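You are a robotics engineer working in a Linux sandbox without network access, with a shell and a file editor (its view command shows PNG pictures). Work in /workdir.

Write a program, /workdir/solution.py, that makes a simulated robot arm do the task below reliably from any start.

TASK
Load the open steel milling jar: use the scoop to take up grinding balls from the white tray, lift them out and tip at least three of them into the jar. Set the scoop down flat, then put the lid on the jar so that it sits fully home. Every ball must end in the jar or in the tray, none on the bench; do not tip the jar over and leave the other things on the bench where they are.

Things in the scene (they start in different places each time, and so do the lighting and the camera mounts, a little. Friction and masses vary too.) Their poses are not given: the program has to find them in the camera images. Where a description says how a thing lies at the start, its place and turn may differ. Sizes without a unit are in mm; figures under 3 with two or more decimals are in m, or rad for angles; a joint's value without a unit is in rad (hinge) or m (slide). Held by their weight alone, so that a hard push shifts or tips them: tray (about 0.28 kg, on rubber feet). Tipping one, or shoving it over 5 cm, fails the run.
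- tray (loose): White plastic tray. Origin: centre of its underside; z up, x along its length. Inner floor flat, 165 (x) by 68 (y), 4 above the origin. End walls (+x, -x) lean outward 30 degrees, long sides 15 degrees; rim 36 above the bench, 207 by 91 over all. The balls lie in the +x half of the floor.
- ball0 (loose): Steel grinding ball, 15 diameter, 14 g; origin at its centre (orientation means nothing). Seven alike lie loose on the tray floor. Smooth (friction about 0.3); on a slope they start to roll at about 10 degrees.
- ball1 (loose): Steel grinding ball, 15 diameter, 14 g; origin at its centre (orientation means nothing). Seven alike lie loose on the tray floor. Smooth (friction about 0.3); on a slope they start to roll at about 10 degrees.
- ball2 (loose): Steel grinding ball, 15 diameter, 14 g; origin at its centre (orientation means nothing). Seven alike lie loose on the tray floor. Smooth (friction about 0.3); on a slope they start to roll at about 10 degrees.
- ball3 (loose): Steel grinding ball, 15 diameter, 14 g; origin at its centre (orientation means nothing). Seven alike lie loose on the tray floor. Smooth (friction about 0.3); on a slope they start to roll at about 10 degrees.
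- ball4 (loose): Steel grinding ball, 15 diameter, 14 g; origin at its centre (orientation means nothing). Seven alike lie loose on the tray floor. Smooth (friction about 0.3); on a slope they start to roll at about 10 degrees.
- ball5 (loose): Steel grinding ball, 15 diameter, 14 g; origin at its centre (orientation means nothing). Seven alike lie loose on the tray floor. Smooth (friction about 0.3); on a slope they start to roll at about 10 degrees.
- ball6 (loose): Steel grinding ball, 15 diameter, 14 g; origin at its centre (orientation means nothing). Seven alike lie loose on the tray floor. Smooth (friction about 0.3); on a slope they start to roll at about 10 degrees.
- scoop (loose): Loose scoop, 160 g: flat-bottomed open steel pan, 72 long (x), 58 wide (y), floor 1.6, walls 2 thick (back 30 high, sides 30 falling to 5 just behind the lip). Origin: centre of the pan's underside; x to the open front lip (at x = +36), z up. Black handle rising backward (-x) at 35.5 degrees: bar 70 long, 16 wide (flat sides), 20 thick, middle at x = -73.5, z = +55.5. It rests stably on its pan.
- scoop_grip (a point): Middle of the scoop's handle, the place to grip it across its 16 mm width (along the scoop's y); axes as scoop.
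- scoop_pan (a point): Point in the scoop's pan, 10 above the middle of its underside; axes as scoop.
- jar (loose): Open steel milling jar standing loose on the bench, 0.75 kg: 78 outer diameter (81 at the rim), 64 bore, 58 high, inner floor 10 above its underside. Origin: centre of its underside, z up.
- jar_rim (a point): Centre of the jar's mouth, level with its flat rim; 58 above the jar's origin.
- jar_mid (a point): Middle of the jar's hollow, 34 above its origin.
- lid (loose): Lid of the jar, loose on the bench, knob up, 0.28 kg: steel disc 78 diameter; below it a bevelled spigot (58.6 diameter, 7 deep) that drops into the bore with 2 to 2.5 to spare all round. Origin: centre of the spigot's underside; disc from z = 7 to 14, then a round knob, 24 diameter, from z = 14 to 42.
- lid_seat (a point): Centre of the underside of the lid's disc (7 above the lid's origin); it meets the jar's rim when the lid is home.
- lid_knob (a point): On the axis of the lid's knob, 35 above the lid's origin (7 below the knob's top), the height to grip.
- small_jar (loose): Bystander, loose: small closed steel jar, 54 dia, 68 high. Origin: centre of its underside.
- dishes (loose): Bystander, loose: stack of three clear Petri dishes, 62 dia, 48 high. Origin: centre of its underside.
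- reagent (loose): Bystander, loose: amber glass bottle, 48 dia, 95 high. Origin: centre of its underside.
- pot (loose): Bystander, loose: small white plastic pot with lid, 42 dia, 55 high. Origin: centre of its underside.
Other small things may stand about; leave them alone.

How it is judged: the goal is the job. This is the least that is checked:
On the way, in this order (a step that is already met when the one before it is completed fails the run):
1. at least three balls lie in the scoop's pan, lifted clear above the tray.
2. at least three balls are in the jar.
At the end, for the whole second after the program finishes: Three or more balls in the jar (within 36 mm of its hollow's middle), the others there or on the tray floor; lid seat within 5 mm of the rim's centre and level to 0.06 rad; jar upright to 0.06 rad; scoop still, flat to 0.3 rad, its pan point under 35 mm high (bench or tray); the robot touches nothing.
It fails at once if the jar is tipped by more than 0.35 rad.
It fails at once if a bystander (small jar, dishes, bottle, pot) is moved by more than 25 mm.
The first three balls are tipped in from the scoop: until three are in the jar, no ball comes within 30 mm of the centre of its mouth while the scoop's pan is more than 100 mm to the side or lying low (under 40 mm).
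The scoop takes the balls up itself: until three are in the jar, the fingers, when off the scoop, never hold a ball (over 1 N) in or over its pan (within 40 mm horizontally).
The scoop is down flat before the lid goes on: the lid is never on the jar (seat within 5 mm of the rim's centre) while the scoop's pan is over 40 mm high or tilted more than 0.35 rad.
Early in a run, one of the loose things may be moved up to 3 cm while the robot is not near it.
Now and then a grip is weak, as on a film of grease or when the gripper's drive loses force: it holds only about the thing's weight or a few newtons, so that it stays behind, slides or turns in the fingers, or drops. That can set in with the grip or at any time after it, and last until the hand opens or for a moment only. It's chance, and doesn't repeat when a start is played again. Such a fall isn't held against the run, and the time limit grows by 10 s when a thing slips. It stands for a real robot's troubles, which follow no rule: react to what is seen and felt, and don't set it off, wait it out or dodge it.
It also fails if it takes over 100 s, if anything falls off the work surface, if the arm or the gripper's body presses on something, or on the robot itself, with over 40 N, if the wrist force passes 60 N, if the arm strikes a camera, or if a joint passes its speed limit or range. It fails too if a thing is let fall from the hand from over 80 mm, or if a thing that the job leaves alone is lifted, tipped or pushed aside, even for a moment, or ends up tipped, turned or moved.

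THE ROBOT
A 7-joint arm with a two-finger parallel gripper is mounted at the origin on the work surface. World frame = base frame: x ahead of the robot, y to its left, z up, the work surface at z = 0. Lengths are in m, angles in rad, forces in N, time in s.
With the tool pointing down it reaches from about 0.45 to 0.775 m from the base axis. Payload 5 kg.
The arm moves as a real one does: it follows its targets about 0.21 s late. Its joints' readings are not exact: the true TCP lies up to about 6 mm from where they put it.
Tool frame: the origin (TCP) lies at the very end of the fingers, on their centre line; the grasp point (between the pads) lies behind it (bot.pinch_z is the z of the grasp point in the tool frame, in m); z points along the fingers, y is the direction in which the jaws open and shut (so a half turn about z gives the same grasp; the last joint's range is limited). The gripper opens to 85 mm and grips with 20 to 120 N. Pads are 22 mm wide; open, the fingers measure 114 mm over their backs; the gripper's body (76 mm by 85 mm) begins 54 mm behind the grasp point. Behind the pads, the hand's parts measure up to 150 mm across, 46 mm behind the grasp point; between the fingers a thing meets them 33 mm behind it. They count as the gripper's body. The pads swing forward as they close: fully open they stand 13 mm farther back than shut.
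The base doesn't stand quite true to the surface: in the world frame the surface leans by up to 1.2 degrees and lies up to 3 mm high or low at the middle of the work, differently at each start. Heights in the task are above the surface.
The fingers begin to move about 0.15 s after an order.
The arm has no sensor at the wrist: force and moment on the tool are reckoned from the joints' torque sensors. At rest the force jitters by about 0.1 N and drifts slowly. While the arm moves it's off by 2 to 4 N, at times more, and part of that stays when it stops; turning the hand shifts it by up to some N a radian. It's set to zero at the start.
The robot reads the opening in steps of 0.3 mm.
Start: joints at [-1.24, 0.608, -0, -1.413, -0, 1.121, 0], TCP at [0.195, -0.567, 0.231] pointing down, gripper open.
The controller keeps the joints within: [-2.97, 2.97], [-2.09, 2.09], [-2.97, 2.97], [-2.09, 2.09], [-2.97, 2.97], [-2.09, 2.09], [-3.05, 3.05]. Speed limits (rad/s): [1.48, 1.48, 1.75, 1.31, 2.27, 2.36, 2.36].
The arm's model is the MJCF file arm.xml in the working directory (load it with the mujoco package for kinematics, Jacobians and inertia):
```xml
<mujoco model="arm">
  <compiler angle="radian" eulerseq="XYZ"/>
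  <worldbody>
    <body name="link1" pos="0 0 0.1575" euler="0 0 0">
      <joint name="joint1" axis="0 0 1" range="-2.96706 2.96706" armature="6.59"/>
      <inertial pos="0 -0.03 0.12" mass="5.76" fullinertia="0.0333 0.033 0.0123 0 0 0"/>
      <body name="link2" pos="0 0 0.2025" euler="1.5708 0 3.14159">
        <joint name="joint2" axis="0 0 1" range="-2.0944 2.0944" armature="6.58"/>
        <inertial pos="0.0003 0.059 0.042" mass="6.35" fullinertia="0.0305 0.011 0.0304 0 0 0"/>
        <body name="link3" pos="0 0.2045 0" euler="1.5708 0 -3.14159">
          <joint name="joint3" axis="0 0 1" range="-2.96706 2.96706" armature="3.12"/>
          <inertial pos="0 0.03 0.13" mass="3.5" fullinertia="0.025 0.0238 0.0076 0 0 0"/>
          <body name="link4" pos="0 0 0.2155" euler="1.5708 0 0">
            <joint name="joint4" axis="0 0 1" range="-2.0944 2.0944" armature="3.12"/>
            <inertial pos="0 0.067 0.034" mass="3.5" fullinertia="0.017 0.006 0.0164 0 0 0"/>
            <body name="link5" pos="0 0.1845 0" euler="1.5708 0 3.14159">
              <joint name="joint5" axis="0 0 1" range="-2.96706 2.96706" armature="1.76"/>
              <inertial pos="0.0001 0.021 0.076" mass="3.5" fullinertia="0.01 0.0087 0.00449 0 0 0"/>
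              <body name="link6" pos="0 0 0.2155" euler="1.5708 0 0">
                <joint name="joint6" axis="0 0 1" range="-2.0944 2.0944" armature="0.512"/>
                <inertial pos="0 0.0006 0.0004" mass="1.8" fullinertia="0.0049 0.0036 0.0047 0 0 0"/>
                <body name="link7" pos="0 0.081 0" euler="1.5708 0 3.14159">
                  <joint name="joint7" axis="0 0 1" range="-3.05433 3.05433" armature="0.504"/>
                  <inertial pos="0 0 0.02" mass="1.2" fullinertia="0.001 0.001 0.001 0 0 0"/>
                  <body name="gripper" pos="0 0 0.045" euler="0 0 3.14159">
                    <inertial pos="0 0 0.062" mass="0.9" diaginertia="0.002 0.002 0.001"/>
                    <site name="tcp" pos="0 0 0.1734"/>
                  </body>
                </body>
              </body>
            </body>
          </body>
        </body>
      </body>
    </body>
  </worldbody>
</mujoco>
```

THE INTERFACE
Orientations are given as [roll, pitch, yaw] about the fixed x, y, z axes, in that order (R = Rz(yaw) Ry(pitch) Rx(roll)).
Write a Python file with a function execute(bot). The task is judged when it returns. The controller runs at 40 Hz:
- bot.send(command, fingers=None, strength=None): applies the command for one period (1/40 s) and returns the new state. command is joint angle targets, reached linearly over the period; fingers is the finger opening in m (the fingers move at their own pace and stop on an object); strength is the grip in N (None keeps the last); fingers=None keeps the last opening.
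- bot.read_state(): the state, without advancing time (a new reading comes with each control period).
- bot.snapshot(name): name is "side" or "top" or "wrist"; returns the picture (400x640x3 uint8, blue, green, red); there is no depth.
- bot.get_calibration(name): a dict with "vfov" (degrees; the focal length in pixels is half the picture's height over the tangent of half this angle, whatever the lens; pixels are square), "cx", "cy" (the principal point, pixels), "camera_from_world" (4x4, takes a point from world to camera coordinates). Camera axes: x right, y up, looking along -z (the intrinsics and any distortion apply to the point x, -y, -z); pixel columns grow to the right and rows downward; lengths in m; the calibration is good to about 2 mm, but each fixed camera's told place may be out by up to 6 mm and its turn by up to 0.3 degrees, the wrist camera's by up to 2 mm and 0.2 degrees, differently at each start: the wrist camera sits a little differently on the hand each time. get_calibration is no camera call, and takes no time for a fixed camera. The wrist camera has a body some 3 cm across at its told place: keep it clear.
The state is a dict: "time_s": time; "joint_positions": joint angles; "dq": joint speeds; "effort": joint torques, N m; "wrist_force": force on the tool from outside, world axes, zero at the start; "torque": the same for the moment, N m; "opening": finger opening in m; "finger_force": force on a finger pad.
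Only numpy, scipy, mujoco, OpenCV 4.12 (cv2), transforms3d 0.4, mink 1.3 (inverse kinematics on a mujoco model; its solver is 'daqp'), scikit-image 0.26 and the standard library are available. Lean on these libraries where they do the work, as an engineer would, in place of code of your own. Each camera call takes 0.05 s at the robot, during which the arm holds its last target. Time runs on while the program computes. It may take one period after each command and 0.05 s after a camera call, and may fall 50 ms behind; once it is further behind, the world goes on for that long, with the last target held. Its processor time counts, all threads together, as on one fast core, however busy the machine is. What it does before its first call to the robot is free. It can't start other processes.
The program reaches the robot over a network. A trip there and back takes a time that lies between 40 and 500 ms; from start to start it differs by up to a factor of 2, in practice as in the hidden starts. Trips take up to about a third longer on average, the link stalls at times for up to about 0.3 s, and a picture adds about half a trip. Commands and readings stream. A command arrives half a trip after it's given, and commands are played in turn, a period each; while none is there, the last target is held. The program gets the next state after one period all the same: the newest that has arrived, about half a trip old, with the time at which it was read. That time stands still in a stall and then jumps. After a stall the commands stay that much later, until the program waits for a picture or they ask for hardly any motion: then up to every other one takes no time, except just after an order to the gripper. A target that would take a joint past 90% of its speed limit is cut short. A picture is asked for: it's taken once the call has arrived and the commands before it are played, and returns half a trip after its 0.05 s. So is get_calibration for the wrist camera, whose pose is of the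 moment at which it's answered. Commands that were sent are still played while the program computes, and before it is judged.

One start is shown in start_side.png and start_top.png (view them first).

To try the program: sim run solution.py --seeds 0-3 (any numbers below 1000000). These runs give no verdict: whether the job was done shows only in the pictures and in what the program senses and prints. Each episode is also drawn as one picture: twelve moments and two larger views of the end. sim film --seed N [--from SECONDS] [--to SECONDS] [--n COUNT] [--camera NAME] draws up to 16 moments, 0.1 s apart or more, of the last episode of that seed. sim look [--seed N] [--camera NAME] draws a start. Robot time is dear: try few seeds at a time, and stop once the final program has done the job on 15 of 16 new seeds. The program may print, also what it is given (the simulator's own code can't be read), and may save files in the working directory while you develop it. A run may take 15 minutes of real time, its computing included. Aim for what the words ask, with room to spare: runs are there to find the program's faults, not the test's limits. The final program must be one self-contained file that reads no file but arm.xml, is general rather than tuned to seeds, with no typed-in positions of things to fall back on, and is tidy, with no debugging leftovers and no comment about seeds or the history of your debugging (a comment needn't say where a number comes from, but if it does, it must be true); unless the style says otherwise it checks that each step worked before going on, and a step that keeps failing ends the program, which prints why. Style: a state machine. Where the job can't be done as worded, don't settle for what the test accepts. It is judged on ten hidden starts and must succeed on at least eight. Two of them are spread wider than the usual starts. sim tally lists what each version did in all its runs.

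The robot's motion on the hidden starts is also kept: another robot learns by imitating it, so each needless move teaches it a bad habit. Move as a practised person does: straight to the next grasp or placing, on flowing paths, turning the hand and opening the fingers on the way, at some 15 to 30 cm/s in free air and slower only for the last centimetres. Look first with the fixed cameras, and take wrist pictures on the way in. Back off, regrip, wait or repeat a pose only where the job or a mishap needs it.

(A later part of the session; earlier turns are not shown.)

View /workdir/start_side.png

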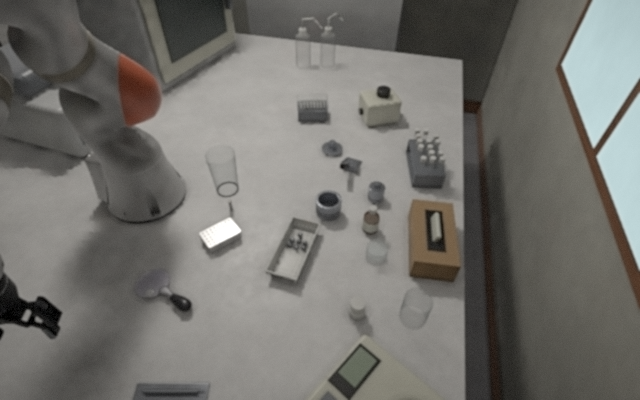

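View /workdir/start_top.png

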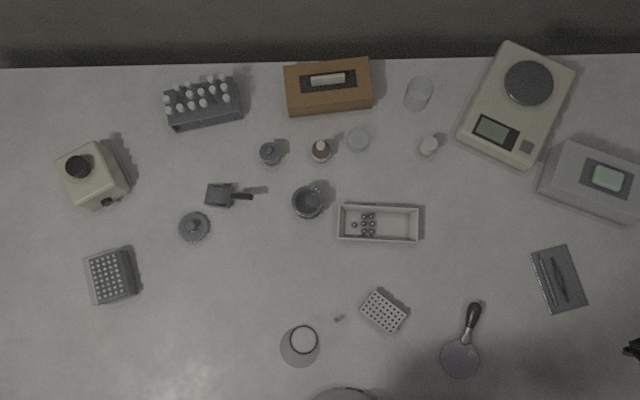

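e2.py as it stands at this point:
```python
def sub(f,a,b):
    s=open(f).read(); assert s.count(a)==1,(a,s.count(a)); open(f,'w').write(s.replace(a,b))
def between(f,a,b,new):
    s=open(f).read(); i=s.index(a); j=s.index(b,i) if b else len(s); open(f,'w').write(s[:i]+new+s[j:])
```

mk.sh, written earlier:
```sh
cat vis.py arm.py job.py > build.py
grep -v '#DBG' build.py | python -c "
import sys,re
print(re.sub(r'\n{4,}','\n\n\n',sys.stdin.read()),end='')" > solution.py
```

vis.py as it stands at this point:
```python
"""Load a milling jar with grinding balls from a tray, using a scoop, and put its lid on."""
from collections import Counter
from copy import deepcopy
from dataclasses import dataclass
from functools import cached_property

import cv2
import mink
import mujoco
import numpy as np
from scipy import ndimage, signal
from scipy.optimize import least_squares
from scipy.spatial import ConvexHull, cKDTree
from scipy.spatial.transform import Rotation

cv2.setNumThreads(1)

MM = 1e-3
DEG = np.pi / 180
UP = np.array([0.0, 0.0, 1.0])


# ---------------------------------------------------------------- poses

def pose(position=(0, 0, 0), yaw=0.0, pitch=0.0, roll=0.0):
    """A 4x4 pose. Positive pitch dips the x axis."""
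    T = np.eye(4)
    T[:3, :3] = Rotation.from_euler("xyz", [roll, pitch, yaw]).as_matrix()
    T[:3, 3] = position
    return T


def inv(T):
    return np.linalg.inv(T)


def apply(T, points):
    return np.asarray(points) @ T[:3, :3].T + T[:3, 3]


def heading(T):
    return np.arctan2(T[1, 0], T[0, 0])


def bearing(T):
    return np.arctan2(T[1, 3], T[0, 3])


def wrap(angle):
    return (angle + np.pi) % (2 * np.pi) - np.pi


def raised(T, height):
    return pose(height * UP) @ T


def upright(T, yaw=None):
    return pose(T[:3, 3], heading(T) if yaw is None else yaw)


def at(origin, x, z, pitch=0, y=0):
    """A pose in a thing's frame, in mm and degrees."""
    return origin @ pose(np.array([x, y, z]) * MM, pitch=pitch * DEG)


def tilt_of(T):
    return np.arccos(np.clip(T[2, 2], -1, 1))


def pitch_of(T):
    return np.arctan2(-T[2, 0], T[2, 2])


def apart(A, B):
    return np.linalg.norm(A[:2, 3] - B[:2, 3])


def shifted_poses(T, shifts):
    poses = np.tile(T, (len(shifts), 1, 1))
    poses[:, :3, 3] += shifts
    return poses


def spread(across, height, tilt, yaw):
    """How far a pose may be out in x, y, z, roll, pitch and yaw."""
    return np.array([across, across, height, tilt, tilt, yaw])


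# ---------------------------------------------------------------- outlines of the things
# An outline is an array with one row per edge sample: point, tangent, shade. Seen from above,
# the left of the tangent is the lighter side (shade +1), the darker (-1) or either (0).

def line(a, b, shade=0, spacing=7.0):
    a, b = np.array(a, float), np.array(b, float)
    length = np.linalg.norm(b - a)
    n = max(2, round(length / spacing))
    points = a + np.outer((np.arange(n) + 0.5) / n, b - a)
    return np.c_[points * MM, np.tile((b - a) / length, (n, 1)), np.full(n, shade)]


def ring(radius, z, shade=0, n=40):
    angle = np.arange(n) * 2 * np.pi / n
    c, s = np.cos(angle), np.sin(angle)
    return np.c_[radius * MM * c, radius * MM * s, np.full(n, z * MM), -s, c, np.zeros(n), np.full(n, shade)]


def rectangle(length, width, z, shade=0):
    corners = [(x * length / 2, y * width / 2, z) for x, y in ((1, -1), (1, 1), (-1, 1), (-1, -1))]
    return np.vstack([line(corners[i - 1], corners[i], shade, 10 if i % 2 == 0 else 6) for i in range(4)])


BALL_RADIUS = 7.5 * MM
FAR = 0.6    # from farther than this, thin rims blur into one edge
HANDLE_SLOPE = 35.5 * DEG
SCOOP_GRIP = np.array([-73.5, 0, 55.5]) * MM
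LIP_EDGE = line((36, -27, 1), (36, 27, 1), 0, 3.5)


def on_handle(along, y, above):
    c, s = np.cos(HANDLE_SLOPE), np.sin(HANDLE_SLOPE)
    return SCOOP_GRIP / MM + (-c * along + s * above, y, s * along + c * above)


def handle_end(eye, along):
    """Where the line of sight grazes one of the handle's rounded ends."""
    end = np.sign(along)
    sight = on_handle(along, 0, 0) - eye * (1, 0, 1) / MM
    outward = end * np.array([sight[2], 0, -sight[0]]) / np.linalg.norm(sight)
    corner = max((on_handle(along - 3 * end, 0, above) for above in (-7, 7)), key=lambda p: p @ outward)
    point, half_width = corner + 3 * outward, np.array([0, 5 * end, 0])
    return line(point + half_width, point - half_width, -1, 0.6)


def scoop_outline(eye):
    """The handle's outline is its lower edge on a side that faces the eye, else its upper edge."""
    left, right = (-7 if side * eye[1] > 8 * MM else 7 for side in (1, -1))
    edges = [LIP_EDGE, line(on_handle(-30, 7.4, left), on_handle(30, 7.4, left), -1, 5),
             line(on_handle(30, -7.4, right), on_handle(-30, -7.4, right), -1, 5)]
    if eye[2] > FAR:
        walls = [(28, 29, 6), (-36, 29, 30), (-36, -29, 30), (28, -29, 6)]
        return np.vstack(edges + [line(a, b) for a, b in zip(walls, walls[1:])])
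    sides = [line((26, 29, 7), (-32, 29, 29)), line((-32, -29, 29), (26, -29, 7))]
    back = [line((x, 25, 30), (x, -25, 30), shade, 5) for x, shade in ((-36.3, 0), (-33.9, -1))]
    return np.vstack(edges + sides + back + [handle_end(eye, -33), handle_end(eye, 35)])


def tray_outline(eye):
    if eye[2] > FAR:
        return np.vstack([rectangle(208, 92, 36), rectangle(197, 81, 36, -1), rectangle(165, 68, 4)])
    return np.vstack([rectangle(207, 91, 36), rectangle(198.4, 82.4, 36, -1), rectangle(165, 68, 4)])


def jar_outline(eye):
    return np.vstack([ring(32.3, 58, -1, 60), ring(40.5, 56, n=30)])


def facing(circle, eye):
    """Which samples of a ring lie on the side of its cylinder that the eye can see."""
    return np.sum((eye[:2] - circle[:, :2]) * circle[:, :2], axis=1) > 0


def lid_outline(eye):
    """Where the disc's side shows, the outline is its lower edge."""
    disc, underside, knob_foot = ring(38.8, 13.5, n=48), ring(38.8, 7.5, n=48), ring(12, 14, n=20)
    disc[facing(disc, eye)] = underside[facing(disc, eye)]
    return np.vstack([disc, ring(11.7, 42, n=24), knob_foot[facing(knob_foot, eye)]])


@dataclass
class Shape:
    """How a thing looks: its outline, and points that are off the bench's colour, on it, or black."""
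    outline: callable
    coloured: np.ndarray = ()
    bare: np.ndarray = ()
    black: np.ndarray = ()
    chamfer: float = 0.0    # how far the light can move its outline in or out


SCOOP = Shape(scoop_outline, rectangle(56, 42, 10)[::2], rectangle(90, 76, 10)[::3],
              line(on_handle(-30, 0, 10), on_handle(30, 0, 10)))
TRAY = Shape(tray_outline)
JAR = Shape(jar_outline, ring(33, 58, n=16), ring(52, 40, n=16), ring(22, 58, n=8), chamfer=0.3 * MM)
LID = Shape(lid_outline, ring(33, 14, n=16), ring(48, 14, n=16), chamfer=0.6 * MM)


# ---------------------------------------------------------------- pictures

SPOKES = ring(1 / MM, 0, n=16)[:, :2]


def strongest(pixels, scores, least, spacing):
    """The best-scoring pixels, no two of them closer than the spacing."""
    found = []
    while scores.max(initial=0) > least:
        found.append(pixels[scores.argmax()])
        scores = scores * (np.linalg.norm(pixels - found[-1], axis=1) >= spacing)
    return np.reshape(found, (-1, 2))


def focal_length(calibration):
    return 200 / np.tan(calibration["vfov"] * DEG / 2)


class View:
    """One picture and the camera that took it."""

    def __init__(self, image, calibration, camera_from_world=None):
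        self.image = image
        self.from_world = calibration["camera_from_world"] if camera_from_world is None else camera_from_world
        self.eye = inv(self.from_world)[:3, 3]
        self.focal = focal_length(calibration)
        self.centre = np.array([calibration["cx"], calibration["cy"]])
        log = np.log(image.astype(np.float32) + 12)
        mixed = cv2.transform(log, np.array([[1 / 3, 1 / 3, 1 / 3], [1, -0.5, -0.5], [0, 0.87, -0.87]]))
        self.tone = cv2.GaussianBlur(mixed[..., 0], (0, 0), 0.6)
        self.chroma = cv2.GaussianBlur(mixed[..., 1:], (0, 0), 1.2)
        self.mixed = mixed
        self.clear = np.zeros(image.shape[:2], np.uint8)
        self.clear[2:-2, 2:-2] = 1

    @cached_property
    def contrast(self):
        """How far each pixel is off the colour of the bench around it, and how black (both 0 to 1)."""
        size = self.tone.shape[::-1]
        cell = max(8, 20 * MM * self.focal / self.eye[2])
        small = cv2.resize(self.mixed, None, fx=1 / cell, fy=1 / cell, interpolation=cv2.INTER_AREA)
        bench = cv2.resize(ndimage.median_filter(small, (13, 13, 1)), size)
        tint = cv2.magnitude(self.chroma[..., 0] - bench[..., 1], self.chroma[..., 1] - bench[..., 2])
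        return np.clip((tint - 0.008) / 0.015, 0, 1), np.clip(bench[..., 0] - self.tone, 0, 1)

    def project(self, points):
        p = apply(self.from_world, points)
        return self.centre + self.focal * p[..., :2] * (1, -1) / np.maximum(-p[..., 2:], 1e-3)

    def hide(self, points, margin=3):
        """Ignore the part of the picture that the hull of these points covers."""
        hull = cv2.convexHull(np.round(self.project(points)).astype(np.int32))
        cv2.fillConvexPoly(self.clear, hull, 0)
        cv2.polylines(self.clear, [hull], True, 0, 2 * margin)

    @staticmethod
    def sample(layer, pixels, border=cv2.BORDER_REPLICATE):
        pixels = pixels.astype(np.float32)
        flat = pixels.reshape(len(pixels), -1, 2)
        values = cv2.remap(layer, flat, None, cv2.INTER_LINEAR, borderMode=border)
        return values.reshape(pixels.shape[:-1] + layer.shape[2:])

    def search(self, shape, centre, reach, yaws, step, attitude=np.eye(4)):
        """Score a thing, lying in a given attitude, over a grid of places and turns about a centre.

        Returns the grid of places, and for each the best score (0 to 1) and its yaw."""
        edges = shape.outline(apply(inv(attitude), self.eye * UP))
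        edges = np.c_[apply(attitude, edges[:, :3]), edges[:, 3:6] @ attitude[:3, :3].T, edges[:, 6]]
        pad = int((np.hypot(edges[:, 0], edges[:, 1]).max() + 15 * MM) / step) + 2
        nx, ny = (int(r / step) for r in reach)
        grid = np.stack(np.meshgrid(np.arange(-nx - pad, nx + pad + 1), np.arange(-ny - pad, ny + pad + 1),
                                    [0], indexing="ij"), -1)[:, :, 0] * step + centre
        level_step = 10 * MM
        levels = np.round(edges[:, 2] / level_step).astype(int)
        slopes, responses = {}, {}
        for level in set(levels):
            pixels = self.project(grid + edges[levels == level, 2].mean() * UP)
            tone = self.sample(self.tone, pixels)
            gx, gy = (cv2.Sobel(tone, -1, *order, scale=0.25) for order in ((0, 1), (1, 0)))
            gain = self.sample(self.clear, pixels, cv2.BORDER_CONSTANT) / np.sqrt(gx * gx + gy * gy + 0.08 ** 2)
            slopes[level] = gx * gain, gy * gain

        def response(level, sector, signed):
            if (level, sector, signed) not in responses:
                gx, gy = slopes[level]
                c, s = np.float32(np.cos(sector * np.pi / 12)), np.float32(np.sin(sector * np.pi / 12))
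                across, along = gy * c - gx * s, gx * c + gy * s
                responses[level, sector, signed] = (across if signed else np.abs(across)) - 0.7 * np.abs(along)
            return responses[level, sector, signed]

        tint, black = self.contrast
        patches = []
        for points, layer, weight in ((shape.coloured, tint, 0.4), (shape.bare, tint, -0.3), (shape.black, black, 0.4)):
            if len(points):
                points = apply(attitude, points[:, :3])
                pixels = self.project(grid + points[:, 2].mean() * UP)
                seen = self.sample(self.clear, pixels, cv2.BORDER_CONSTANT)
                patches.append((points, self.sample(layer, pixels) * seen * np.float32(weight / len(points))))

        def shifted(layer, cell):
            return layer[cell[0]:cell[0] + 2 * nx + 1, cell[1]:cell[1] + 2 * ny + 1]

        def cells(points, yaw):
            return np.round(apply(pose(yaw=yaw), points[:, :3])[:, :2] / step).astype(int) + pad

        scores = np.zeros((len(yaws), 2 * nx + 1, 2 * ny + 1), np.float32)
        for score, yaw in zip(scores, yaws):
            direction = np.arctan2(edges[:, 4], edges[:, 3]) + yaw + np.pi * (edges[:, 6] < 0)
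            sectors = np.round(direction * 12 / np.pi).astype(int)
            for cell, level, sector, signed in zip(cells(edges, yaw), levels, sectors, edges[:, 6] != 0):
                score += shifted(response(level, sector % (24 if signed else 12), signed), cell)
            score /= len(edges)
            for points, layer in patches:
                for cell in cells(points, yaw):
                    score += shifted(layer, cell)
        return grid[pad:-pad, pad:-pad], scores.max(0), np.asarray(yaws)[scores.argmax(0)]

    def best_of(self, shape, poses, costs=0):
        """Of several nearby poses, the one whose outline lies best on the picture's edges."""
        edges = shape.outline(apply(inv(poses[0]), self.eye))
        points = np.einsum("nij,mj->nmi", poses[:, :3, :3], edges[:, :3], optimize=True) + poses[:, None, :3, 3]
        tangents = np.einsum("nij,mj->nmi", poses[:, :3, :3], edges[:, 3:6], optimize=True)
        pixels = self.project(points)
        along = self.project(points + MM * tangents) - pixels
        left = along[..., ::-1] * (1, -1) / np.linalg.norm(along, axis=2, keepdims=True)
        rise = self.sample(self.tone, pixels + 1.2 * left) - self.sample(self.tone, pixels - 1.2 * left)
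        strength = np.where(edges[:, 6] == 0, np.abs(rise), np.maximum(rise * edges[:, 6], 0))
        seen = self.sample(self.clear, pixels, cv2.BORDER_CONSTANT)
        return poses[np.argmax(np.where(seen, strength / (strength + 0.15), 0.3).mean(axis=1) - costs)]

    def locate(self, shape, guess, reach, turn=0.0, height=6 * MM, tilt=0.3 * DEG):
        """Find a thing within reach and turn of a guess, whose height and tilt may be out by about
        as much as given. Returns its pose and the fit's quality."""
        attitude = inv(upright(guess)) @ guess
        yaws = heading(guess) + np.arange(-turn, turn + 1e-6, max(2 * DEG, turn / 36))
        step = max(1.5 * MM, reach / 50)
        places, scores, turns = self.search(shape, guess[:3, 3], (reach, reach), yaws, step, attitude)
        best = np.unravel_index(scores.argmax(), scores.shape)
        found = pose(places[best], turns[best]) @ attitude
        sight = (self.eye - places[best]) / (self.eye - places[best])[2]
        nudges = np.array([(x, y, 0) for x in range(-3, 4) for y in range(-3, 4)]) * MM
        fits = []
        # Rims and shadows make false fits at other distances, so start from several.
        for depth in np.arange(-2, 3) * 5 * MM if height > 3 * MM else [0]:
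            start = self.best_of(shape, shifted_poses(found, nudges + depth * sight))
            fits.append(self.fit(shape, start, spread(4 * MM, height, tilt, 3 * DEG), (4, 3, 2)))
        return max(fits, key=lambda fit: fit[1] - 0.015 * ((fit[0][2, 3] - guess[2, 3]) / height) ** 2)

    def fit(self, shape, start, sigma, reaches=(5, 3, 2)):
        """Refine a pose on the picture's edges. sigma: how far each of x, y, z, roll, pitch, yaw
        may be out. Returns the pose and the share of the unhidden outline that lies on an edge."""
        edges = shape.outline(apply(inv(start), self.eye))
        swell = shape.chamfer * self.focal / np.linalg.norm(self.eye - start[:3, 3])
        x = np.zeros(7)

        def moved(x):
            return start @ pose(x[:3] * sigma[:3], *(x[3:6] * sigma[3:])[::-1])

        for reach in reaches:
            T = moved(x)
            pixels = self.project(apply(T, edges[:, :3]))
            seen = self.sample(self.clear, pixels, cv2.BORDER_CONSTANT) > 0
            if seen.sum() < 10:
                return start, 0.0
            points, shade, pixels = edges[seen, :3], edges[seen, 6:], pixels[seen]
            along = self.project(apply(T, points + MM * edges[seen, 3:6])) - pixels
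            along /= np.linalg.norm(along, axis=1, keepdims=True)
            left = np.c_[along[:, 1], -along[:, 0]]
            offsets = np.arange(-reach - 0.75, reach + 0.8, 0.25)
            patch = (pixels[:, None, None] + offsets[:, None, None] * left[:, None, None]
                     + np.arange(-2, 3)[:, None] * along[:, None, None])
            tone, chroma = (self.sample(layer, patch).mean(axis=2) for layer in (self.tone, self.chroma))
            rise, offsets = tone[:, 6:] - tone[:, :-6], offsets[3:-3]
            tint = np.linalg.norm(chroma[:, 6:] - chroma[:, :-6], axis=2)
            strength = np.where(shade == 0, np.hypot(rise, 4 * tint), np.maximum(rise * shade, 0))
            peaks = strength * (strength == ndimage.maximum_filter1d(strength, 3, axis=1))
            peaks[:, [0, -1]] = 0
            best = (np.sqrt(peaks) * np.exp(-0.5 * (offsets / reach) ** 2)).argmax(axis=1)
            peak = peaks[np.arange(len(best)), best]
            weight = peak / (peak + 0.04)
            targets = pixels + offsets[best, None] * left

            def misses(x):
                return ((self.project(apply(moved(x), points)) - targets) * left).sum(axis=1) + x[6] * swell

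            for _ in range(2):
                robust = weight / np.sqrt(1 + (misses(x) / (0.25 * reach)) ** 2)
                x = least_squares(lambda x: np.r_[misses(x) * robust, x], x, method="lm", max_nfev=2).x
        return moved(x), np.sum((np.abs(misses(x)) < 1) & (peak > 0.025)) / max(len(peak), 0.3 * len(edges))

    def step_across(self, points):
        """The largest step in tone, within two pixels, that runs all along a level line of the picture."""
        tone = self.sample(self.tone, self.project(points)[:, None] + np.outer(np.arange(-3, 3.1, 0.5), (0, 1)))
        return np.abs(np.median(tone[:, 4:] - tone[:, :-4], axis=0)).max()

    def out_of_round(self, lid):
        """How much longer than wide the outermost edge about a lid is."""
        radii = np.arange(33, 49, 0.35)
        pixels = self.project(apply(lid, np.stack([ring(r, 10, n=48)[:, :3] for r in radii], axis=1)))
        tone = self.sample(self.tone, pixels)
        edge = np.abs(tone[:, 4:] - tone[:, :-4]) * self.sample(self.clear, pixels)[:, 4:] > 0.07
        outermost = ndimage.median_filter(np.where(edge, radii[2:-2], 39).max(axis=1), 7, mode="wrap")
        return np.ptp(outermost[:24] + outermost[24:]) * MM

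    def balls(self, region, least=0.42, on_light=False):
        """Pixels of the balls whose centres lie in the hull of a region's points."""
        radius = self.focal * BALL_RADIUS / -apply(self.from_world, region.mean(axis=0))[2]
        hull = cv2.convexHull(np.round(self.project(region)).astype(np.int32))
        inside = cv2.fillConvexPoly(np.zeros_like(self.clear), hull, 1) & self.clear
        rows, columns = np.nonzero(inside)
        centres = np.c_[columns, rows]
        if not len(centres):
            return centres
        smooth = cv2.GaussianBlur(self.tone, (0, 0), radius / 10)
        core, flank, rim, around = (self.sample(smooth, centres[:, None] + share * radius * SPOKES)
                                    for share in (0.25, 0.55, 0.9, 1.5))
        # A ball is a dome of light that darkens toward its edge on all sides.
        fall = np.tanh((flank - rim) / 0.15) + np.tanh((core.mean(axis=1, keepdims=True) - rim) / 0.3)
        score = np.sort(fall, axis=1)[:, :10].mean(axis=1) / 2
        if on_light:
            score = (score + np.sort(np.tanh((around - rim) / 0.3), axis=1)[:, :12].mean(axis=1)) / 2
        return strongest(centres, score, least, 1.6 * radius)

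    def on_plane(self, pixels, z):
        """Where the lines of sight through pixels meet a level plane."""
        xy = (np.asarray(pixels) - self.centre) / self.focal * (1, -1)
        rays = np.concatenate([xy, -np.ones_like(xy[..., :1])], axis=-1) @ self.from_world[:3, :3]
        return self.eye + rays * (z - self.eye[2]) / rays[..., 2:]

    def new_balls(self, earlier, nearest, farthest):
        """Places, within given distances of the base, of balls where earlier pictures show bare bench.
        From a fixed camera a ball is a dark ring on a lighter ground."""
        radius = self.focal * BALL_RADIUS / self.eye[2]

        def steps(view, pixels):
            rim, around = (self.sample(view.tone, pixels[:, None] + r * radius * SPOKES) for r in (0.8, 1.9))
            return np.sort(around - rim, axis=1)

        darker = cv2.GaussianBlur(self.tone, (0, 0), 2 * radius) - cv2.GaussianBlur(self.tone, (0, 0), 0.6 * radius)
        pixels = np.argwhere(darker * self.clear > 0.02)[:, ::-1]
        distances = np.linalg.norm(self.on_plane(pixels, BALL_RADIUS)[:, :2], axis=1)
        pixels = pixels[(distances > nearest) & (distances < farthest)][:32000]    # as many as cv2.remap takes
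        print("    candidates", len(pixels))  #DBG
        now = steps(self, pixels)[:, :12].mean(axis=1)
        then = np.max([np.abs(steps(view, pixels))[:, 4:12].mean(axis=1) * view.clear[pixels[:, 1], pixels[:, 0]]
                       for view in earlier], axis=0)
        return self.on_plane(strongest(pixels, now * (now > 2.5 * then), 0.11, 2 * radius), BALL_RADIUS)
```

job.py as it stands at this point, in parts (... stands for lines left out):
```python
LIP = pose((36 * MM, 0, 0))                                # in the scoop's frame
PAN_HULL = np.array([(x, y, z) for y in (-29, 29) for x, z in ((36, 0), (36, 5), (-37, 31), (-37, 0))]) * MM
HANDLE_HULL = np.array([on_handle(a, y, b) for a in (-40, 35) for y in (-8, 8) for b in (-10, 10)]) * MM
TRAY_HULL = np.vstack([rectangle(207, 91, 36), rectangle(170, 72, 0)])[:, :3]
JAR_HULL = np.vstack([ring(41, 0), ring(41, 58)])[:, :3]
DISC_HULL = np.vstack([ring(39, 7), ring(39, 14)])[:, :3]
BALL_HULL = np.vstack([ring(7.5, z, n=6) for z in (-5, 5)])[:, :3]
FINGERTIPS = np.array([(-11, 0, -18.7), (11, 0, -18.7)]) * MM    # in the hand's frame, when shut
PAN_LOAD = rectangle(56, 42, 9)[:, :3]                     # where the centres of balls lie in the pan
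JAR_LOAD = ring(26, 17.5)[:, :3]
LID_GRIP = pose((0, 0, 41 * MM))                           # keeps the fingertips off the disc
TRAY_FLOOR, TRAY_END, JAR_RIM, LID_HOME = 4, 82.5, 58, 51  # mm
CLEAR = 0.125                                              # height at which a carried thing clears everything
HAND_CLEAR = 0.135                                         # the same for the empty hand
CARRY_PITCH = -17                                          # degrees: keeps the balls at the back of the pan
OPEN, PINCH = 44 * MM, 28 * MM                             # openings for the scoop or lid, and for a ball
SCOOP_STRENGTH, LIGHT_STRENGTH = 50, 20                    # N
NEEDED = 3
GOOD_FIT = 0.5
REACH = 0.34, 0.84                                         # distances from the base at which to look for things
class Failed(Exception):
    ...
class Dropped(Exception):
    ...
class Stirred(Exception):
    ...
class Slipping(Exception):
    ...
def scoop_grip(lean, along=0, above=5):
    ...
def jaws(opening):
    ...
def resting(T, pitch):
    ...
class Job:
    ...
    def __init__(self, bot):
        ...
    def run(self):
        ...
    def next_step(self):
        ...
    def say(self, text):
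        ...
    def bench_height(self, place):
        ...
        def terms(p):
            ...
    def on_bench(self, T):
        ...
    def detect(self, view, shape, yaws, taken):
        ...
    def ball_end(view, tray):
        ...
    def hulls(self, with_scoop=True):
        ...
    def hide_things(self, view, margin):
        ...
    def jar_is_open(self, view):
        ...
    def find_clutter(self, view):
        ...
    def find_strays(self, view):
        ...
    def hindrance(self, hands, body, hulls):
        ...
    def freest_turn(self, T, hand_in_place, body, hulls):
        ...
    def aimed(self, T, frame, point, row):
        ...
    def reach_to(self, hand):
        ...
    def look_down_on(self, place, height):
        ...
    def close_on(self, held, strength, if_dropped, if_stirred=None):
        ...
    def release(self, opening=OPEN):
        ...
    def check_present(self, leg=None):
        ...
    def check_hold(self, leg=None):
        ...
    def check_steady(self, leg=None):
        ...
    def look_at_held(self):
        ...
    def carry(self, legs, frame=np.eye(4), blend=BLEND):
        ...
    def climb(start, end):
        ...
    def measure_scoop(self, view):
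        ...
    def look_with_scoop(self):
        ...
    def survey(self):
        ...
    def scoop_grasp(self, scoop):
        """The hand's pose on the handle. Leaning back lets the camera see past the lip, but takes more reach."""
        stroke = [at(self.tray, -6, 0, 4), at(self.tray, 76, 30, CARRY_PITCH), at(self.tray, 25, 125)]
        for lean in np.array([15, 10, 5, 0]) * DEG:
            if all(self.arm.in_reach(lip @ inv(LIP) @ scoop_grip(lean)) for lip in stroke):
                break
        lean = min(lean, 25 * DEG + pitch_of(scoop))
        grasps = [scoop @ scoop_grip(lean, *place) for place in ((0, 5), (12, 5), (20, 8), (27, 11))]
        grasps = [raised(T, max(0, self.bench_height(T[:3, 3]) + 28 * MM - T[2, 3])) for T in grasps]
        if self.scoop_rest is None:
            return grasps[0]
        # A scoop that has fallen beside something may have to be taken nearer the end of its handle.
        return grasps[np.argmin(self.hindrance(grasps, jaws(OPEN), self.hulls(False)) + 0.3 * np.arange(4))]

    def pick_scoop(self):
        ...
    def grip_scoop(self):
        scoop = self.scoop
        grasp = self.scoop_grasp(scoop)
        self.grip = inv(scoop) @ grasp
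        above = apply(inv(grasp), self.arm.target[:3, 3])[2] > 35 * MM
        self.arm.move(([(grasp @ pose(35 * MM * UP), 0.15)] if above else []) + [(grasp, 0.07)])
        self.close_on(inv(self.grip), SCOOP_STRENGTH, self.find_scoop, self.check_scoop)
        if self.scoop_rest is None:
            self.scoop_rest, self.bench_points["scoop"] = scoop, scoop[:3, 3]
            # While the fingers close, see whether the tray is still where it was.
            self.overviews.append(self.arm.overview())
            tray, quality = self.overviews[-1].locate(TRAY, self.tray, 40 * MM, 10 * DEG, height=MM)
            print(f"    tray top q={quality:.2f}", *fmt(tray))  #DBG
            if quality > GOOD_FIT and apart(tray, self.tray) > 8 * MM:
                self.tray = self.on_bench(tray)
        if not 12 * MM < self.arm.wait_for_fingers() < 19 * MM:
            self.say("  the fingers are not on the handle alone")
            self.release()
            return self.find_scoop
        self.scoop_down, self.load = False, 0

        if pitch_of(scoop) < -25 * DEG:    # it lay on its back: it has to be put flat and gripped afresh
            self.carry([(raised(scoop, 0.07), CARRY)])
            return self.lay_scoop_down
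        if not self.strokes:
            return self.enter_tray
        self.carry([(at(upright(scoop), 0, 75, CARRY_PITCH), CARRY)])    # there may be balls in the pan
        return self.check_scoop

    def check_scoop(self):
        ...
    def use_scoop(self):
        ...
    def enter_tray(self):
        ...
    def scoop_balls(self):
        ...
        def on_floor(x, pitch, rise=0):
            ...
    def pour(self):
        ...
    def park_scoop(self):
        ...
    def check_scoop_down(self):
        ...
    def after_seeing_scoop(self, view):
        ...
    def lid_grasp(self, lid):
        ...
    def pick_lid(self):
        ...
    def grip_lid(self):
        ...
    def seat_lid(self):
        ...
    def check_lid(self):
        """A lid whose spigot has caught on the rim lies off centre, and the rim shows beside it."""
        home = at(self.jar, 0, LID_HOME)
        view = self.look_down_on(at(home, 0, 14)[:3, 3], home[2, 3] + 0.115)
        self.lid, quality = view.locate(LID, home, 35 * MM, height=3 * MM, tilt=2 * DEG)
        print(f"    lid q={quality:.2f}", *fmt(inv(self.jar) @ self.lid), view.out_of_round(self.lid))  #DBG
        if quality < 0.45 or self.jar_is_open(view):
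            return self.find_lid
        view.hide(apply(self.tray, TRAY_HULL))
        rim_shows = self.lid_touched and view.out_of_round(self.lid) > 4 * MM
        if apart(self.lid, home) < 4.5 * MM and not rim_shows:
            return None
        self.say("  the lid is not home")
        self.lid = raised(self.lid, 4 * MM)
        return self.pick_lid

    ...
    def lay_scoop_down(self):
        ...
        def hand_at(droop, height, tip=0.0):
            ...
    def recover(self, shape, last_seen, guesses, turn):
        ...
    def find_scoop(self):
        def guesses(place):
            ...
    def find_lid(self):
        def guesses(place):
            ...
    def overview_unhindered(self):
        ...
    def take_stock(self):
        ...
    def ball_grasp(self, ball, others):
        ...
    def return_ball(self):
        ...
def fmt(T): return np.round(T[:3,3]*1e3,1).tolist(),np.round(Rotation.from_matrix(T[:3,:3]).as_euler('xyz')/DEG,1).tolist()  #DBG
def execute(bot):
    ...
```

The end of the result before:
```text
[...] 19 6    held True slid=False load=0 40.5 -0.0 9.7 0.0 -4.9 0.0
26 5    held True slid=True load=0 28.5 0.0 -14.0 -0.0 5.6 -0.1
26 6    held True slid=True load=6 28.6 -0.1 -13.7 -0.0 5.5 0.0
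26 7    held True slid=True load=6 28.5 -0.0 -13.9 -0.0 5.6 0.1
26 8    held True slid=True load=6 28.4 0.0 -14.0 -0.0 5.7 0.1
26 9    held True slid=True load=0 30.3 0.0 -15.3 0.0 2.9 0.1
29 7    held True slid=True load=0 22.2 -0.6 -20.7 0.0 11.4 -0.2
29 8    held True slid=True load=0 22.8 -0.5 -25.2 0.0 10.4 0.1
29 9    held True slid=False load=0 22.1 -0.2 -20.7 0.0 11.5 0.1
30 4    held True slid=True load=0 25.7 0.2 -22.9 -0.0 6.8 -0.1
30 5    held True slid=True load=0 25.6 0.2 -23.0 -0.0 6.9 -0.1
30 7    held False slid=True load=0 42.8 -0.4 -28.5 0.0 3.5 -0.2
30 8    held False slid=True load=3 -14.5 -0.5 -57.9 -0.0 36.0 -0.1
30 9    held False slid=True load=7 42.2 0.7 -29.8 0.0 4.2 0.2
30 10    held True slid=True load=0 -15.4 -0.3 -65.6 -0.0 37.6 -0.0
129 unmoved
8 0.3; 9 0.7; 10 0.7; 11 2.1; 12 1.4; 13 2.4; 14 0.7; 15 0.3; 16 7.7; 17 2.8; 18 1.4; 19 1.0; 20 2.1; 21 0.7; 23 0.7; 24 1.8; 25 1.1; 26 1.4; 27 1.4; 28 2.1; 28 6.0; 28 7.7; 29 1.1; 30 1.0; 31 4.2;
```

```bash
cd /workdir && python - <<'EOF'
from e2 import *
sub('vis.py','np.arange(33, 49, 0.35)','np.arange(33, 50, 0.35)')
sub('job.py','view.out_of_round(self.lid) > 4 * MM','view.out_of_round(self.lid) > 3.6 * MM')
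sub('job.py','''        if self.scoop_rest is None:
            return grasps[0]''','''        if self.scoop_rest is None or apart(scoop, self.scoop_rest) < 15 * MM:
            return grasps[0]''')
EOF
bash mk.sh; sim run dev.py --seeds 101,15,12 | grep -v "^    \[\|candidates"
```

```text
seed 101: ran (37.03 s, 1.32 s of it while the program computed)
  peaks (forces smoothed over 0.04 s; joint_speed as a share of its limit): {'wrist_N': 22.42, 'joint_speed': 0.69}
  printed:
      0.1 s  survey
        tray 0.89 [576.1, -111.1, 0.0] [0.0, 0.0, 92.6]
        jar 0.96 [613.1, 200.6, 0.0] [0.0, 0.0, 0.0]
        scoop 0.76 [488.3, 330.2, 0.0] [0.0, 0.0, 91.3]
        lid 0.82 [549.9, 423.1, 0.0] [0.0, 0.0, 0.0]
      0.4 s  pick scoop
        scoop q=0.88 [460.2, 320.3, -5.9] [0.0, -0.1, 93.6]
      5.2 s  grip scoop
        tray top q=0.87 [576.0, -111.0, -0.1] [0.0, -0.0, 92.6]
      7.3 s  enter tray
        held True slid=False load=0 [35.8, -0.8, -0.1] [-0.0, 0.1, 0.0]
        tray q=0.93 [577.8, -105.3, -1.3] [-0.0, 0.0, 93.4]
        touch [-6.0, -0.0, 5.6] [-0.0, 5.0, -0.0]
     12.7 s  scoop balls
        held True slid=False load=6 [35.7, -0.5, -0.4] [-0.1, 0.3, 0.1]
     16.3 s    6 balls in the pan
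     16.3 s  pour
        held True slid=False load=6 [35.6, -0.5, -0.6] [-0.1, 0.4, -0.0]
        jar q=0.85 [612.4, 208.7, -1.9] [-0.1, 0.0, 93.4] [613.1, 200.6, -4.0] [0.0, 0.0, 93.4]
        held True slid=False load=0 [35.2, -0.3, -1.1] [-0.0, 0.7, -0.0]
     21.5 s    6 tipped in, 4 to be seen past the lip
     21.5 s  park scoop
        touch True [-0.0, -0.0, 0.7] [0.0, 0.0, -0.0]
        strays []
     24.7 s  pick lid
        lid q=0.85 [548.1, 432.3, -5.1] [-0.0, -0.1, 0.0] [549.9, 423.1, -4.9] [0.0, 0.0, 0.0]
     26.9 s  grip lid
     28.8 s  seat lid
        lid held q=0.83 [-0.1, -0.5, -39.4] [-0.0, 0.0, 0.0]
        jar q=0.93 [611.4, 207.8, -0.7] [-0.0, 0.0, 93.6] [612.4, 208.7, -2.8] [0.0, 0.0, 93.6]
        touch False [-0.0, 0.0, 53.5] [0.0, 0.0, -0.0]
     34.2 s  check lid
        lid q=0.85 [-0.1, -0.3, 50.9] [-1.6, 0.2, 0.0] 0.0021000000000000085
     35.6 s  done: 6 balls in the jar, lid home
    saved 32
seed 15: ran (76.64 s, 1.97 s of it while the program computed)
  peaks (forces smoothed over 0.04 s; joint_speed as a share of its limit): {'wrist_N': 29.54, 'joint_speed': 0.64}
  printed:
      0.1 s  survey
        tray 0.71 [464.4, -213.9, 0.0] [0.0, 0.0, 77.0]
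        jar 0.99 [659.9, 46.4, 0.0] [0.0, 0.0, 0.0]
        scoop 0.96 [598.1, 287.8, 0.0] [0.0, 0.0, 98.3]
        lid 0.80 [544.7, 455.8, 0.0] [0.0, 0.0, 0.0]
      0.5 s  pick scoop
        scoop q=0.87 [585.6, 264.1, 2.7] [0.0, -0.2, 96.5]
      5.6 s  grip scoop
        tray top q=0.75 [466.3, -204.8, -0.3] [0.1, -0.1, 76.9]
      7.8 s  enter tray
        held True slid=False load=0 [36.3, 1.0, -0.0] [-0.0, 0.0, -0.2]
        tray q=0.63 [451.0, -199.9, -6.9] [-0.0, -0.0, 77.6]
        touch [-4.0, -0.0, 30.5] [-0.0, 5.0, -0.0]
     12.7 s  scoop balls
        held True slid=True load=0 [45.3, 1.0, 19.5] [0.1, -9.6, -0.4]
     16.5 s    the scoop is slipping
     16.5 s  lay scoop down
        held True slid=False load=0 [45.3, 0.9, 19.3] [0.1, -9.5, -0.5]
        held True slid=False load=0 [45.3, 1.5, 19.0] [0.1, -9.4, -0.2]
     23.2 s  check scoop down
        down q=0.89 [0.9, -0.5, 0.1] [-0.0, -0.1, -0.0] []
     23.7 s  grip scoop
     26.0 s  check scoop
        held True slid=False load=0 [35.6, 0.7, 0.2] [-0.0, -0.1, -0.5]
     26.5 s  enter tray
        held True slid=False load=0 [35.5, 0.8, 0.0] [0.0, -0.0, -0.4]
        tray q=0.61 [444.1, -206.0, 9.9] [0.0, 0.0, 76.7]
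     34.2 s    the lip has not met the floor
     34.2 s  enter tray
        held True slid=False load=0 [35.5, 0.8, -0.1] [0.0, -0.0, -0.5]
        tray q=0.57 [440.7, -210.8, 20.8] [-0.0, 0.0, 75.1]
     41.2 s    the lip has not met the floor
     41.2 s  enter tray
        held True slid=False load=0 [35.5, 0.7, -0.1] [0.1, 0.0, -0.5]
        tray q=0.49 [440.2, -209.0, 17.4] [-0.1, 0.0, 75.2]
        held True slid=False load=0 [35.5, 0.8, -0.1] [0.1, -0.1, -0.4]
        tray q=0.59 [451.8, -198.5, 4.8] [-0.0, 0.0, 75.0]
        touch [-45.0, 0.0, -8.1] [0.0, 35.0, 0.0]
     49.4 s  scoop balls
        held True slid=False load=8 [36.1, 1.2, -0.0] [0.0, -0.0, -0.3]
     53.7 s    8 balls in the pan
     53.7 s  pour
        held True slid=False load=8 [36.1, 1.1, -0.0] [-0.0, -0.0, -0.3]
        jar q=0.81 [657.5, 45.7, 5.6] [-0.0, -0.0, 65.4] [659.9, 46.4, 5.7] [0.0, 0.0, 65.4]
        held True slid=False load=0 [36.1, 1.4, 0.2] [0.0, -0.2, -0.2]
     59.2 s    8 tipped in, 6 to be seen past the lip
     59.2 s  park scoop
        touch True [-0.0, 0.0, -0.6] [0.0, 0.0, 0.0]
        strays []
     63.0 s  pick lid
        lid q=0.95 [536.6, 453.9, 0.9] [0.1, 0.0, -0.0] [544.7, 455.8, -0.1] [0.0, 0.0, 0.0]
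     65.3 s  grip lid
     67.3 s  seat lid
        lid held q=0.78 [-0.1, 1.3, -38.6] [0.0, -0.1, -0.0]
        jar q=0.96 [658.0, 50.8, 2.5] [0.0, -0.0, 96.7] [657.5, 45.7, 5.6] [0.0, 0.0, 96.7]
        touch False [0.0, 0.0, 53.5] [0.0, -0.0, -0.0]
     73.4 s  check lid
        lid q=0.86 [1.5, 0.2, 51.4] [-0.9, 0.6, -0.0] 0.0017500000000000143
     75.1 s  done: 8 balls in the jar, lid home
    saved 34
seed 12: ran (40.33 s, 1.4 s of it while the program computed)
  peaks (forces smoothed over 0.04 s; joint_speed as a share of its limit): {'wrist_N': 28.65, 'joint_speed': 0.67}
  printed:
      0.1 s  survey
        tray 0.89 [501.6, -67.5, 0.0] [0.0, 0.0, 80.6]
        jar 0.97 [700.6, -12.1, 0.0] [0.0, 0.0, -0.0]
        scoop 0.73 [471.7, 306.2, 0.0] [0.0, 0.0, 95.2]
        lid 0.88 [623.9, 270.5, 0.0] [0.0, 0.0, 0.0]
      0.4 s  pick scoop
        scoop q=0.93 [469.0, 307.4, -2.2] [-0.1, -0.1, 95.7]
      5.4 s  grip scoop
        tray top q=0.82 [502.0, -66.4, -0.0] [0.0, -0.0, 80.7]
      7.5 s  enter tray
        held True slid=False load=0 [35.4, 0.1, -0.0] [-0.0, 0.0, 0.3]
        tray q=0.90 [502.1, -64.7, 2.1] [-0.0, 0.0, 81.5]
        touch [-6.0, -0.0, 4.0] [-0.0, 5.0, -0.0]
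     12.8 s  scoop balls
        held True slid=False load=5 [35.3, -0.3, -0.1] [-0.1, 0.2, -0.0]
     16.5 s    5 balls in the pan
     16.5 s  pour
        held True slid=False load=5 [35.2, -0.2, -0.3] [-0.1, 0.4, 0.1]
        jar q=0.61 [720.4, 3.8, 3.7] [0.0, -0.0, 81.1] [700.6, -12.1, 1.0] [0.0, 0.0, 81.1]
        held True slid=False load=5 [35.2, -0.0, -0.2] [-0.1, 0.4, 0.2]
        jar q=0.76 [721.0, 3.3, 4.1] [-0.0, -0.0, 81.1] [720.4, 3.8, 0.8] [0.0, 0.0, 81.1]
        held True slid=False load=0 [35.0, 0.3, -0.4] [-0.1, 0.5, 0.3]
     23.2 s    5 tipped in, 4 to be seen past the lip
     23.2 s  park scoop
        touch True [-0.0, -0.0, 1.3] [-0.0, -0.0, -0.0]
        strays []
     27.2 s  pick lid
        lid q=0.90 [619.9, 274.9, -0.3] [-0.0, -0.0, -0.0] [623.9, 270.5, 0.2] [0.0, 0.0, 0.0]
     29.6 s  grip lid
     31.6 s  seat lid
        lid held q=0.78 [-0.2, -0.4, -39.4] [-0.0, -0.0, -0.0]
        jar q=0.91 [719.6, 2.3, 5.9] [-0.0, 0.0, 95.4] [721.0, 3.3, 3.4] [0.0, 0.0, 95.4]
        touch False [0.0, 0.0, 53.5] [0.0, -0.0, 0.0]
     37.4 s  check lid
        lid q=0.88 [0.3, 1.2, 50.0] [-0.4, 0.2, -0.0] 0.0014000000000000056
     38.9 s  done: 5 balls in the jar, lid home
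    saved 33
seed 12 drawn, picture: /workdir/pics/film_44_12.png
seed 15 drawn, picture: /workdir/pics/film_44_15.png
seed 101 drawn, picture: /workdir/pics/film_44_101.png
3 run
```

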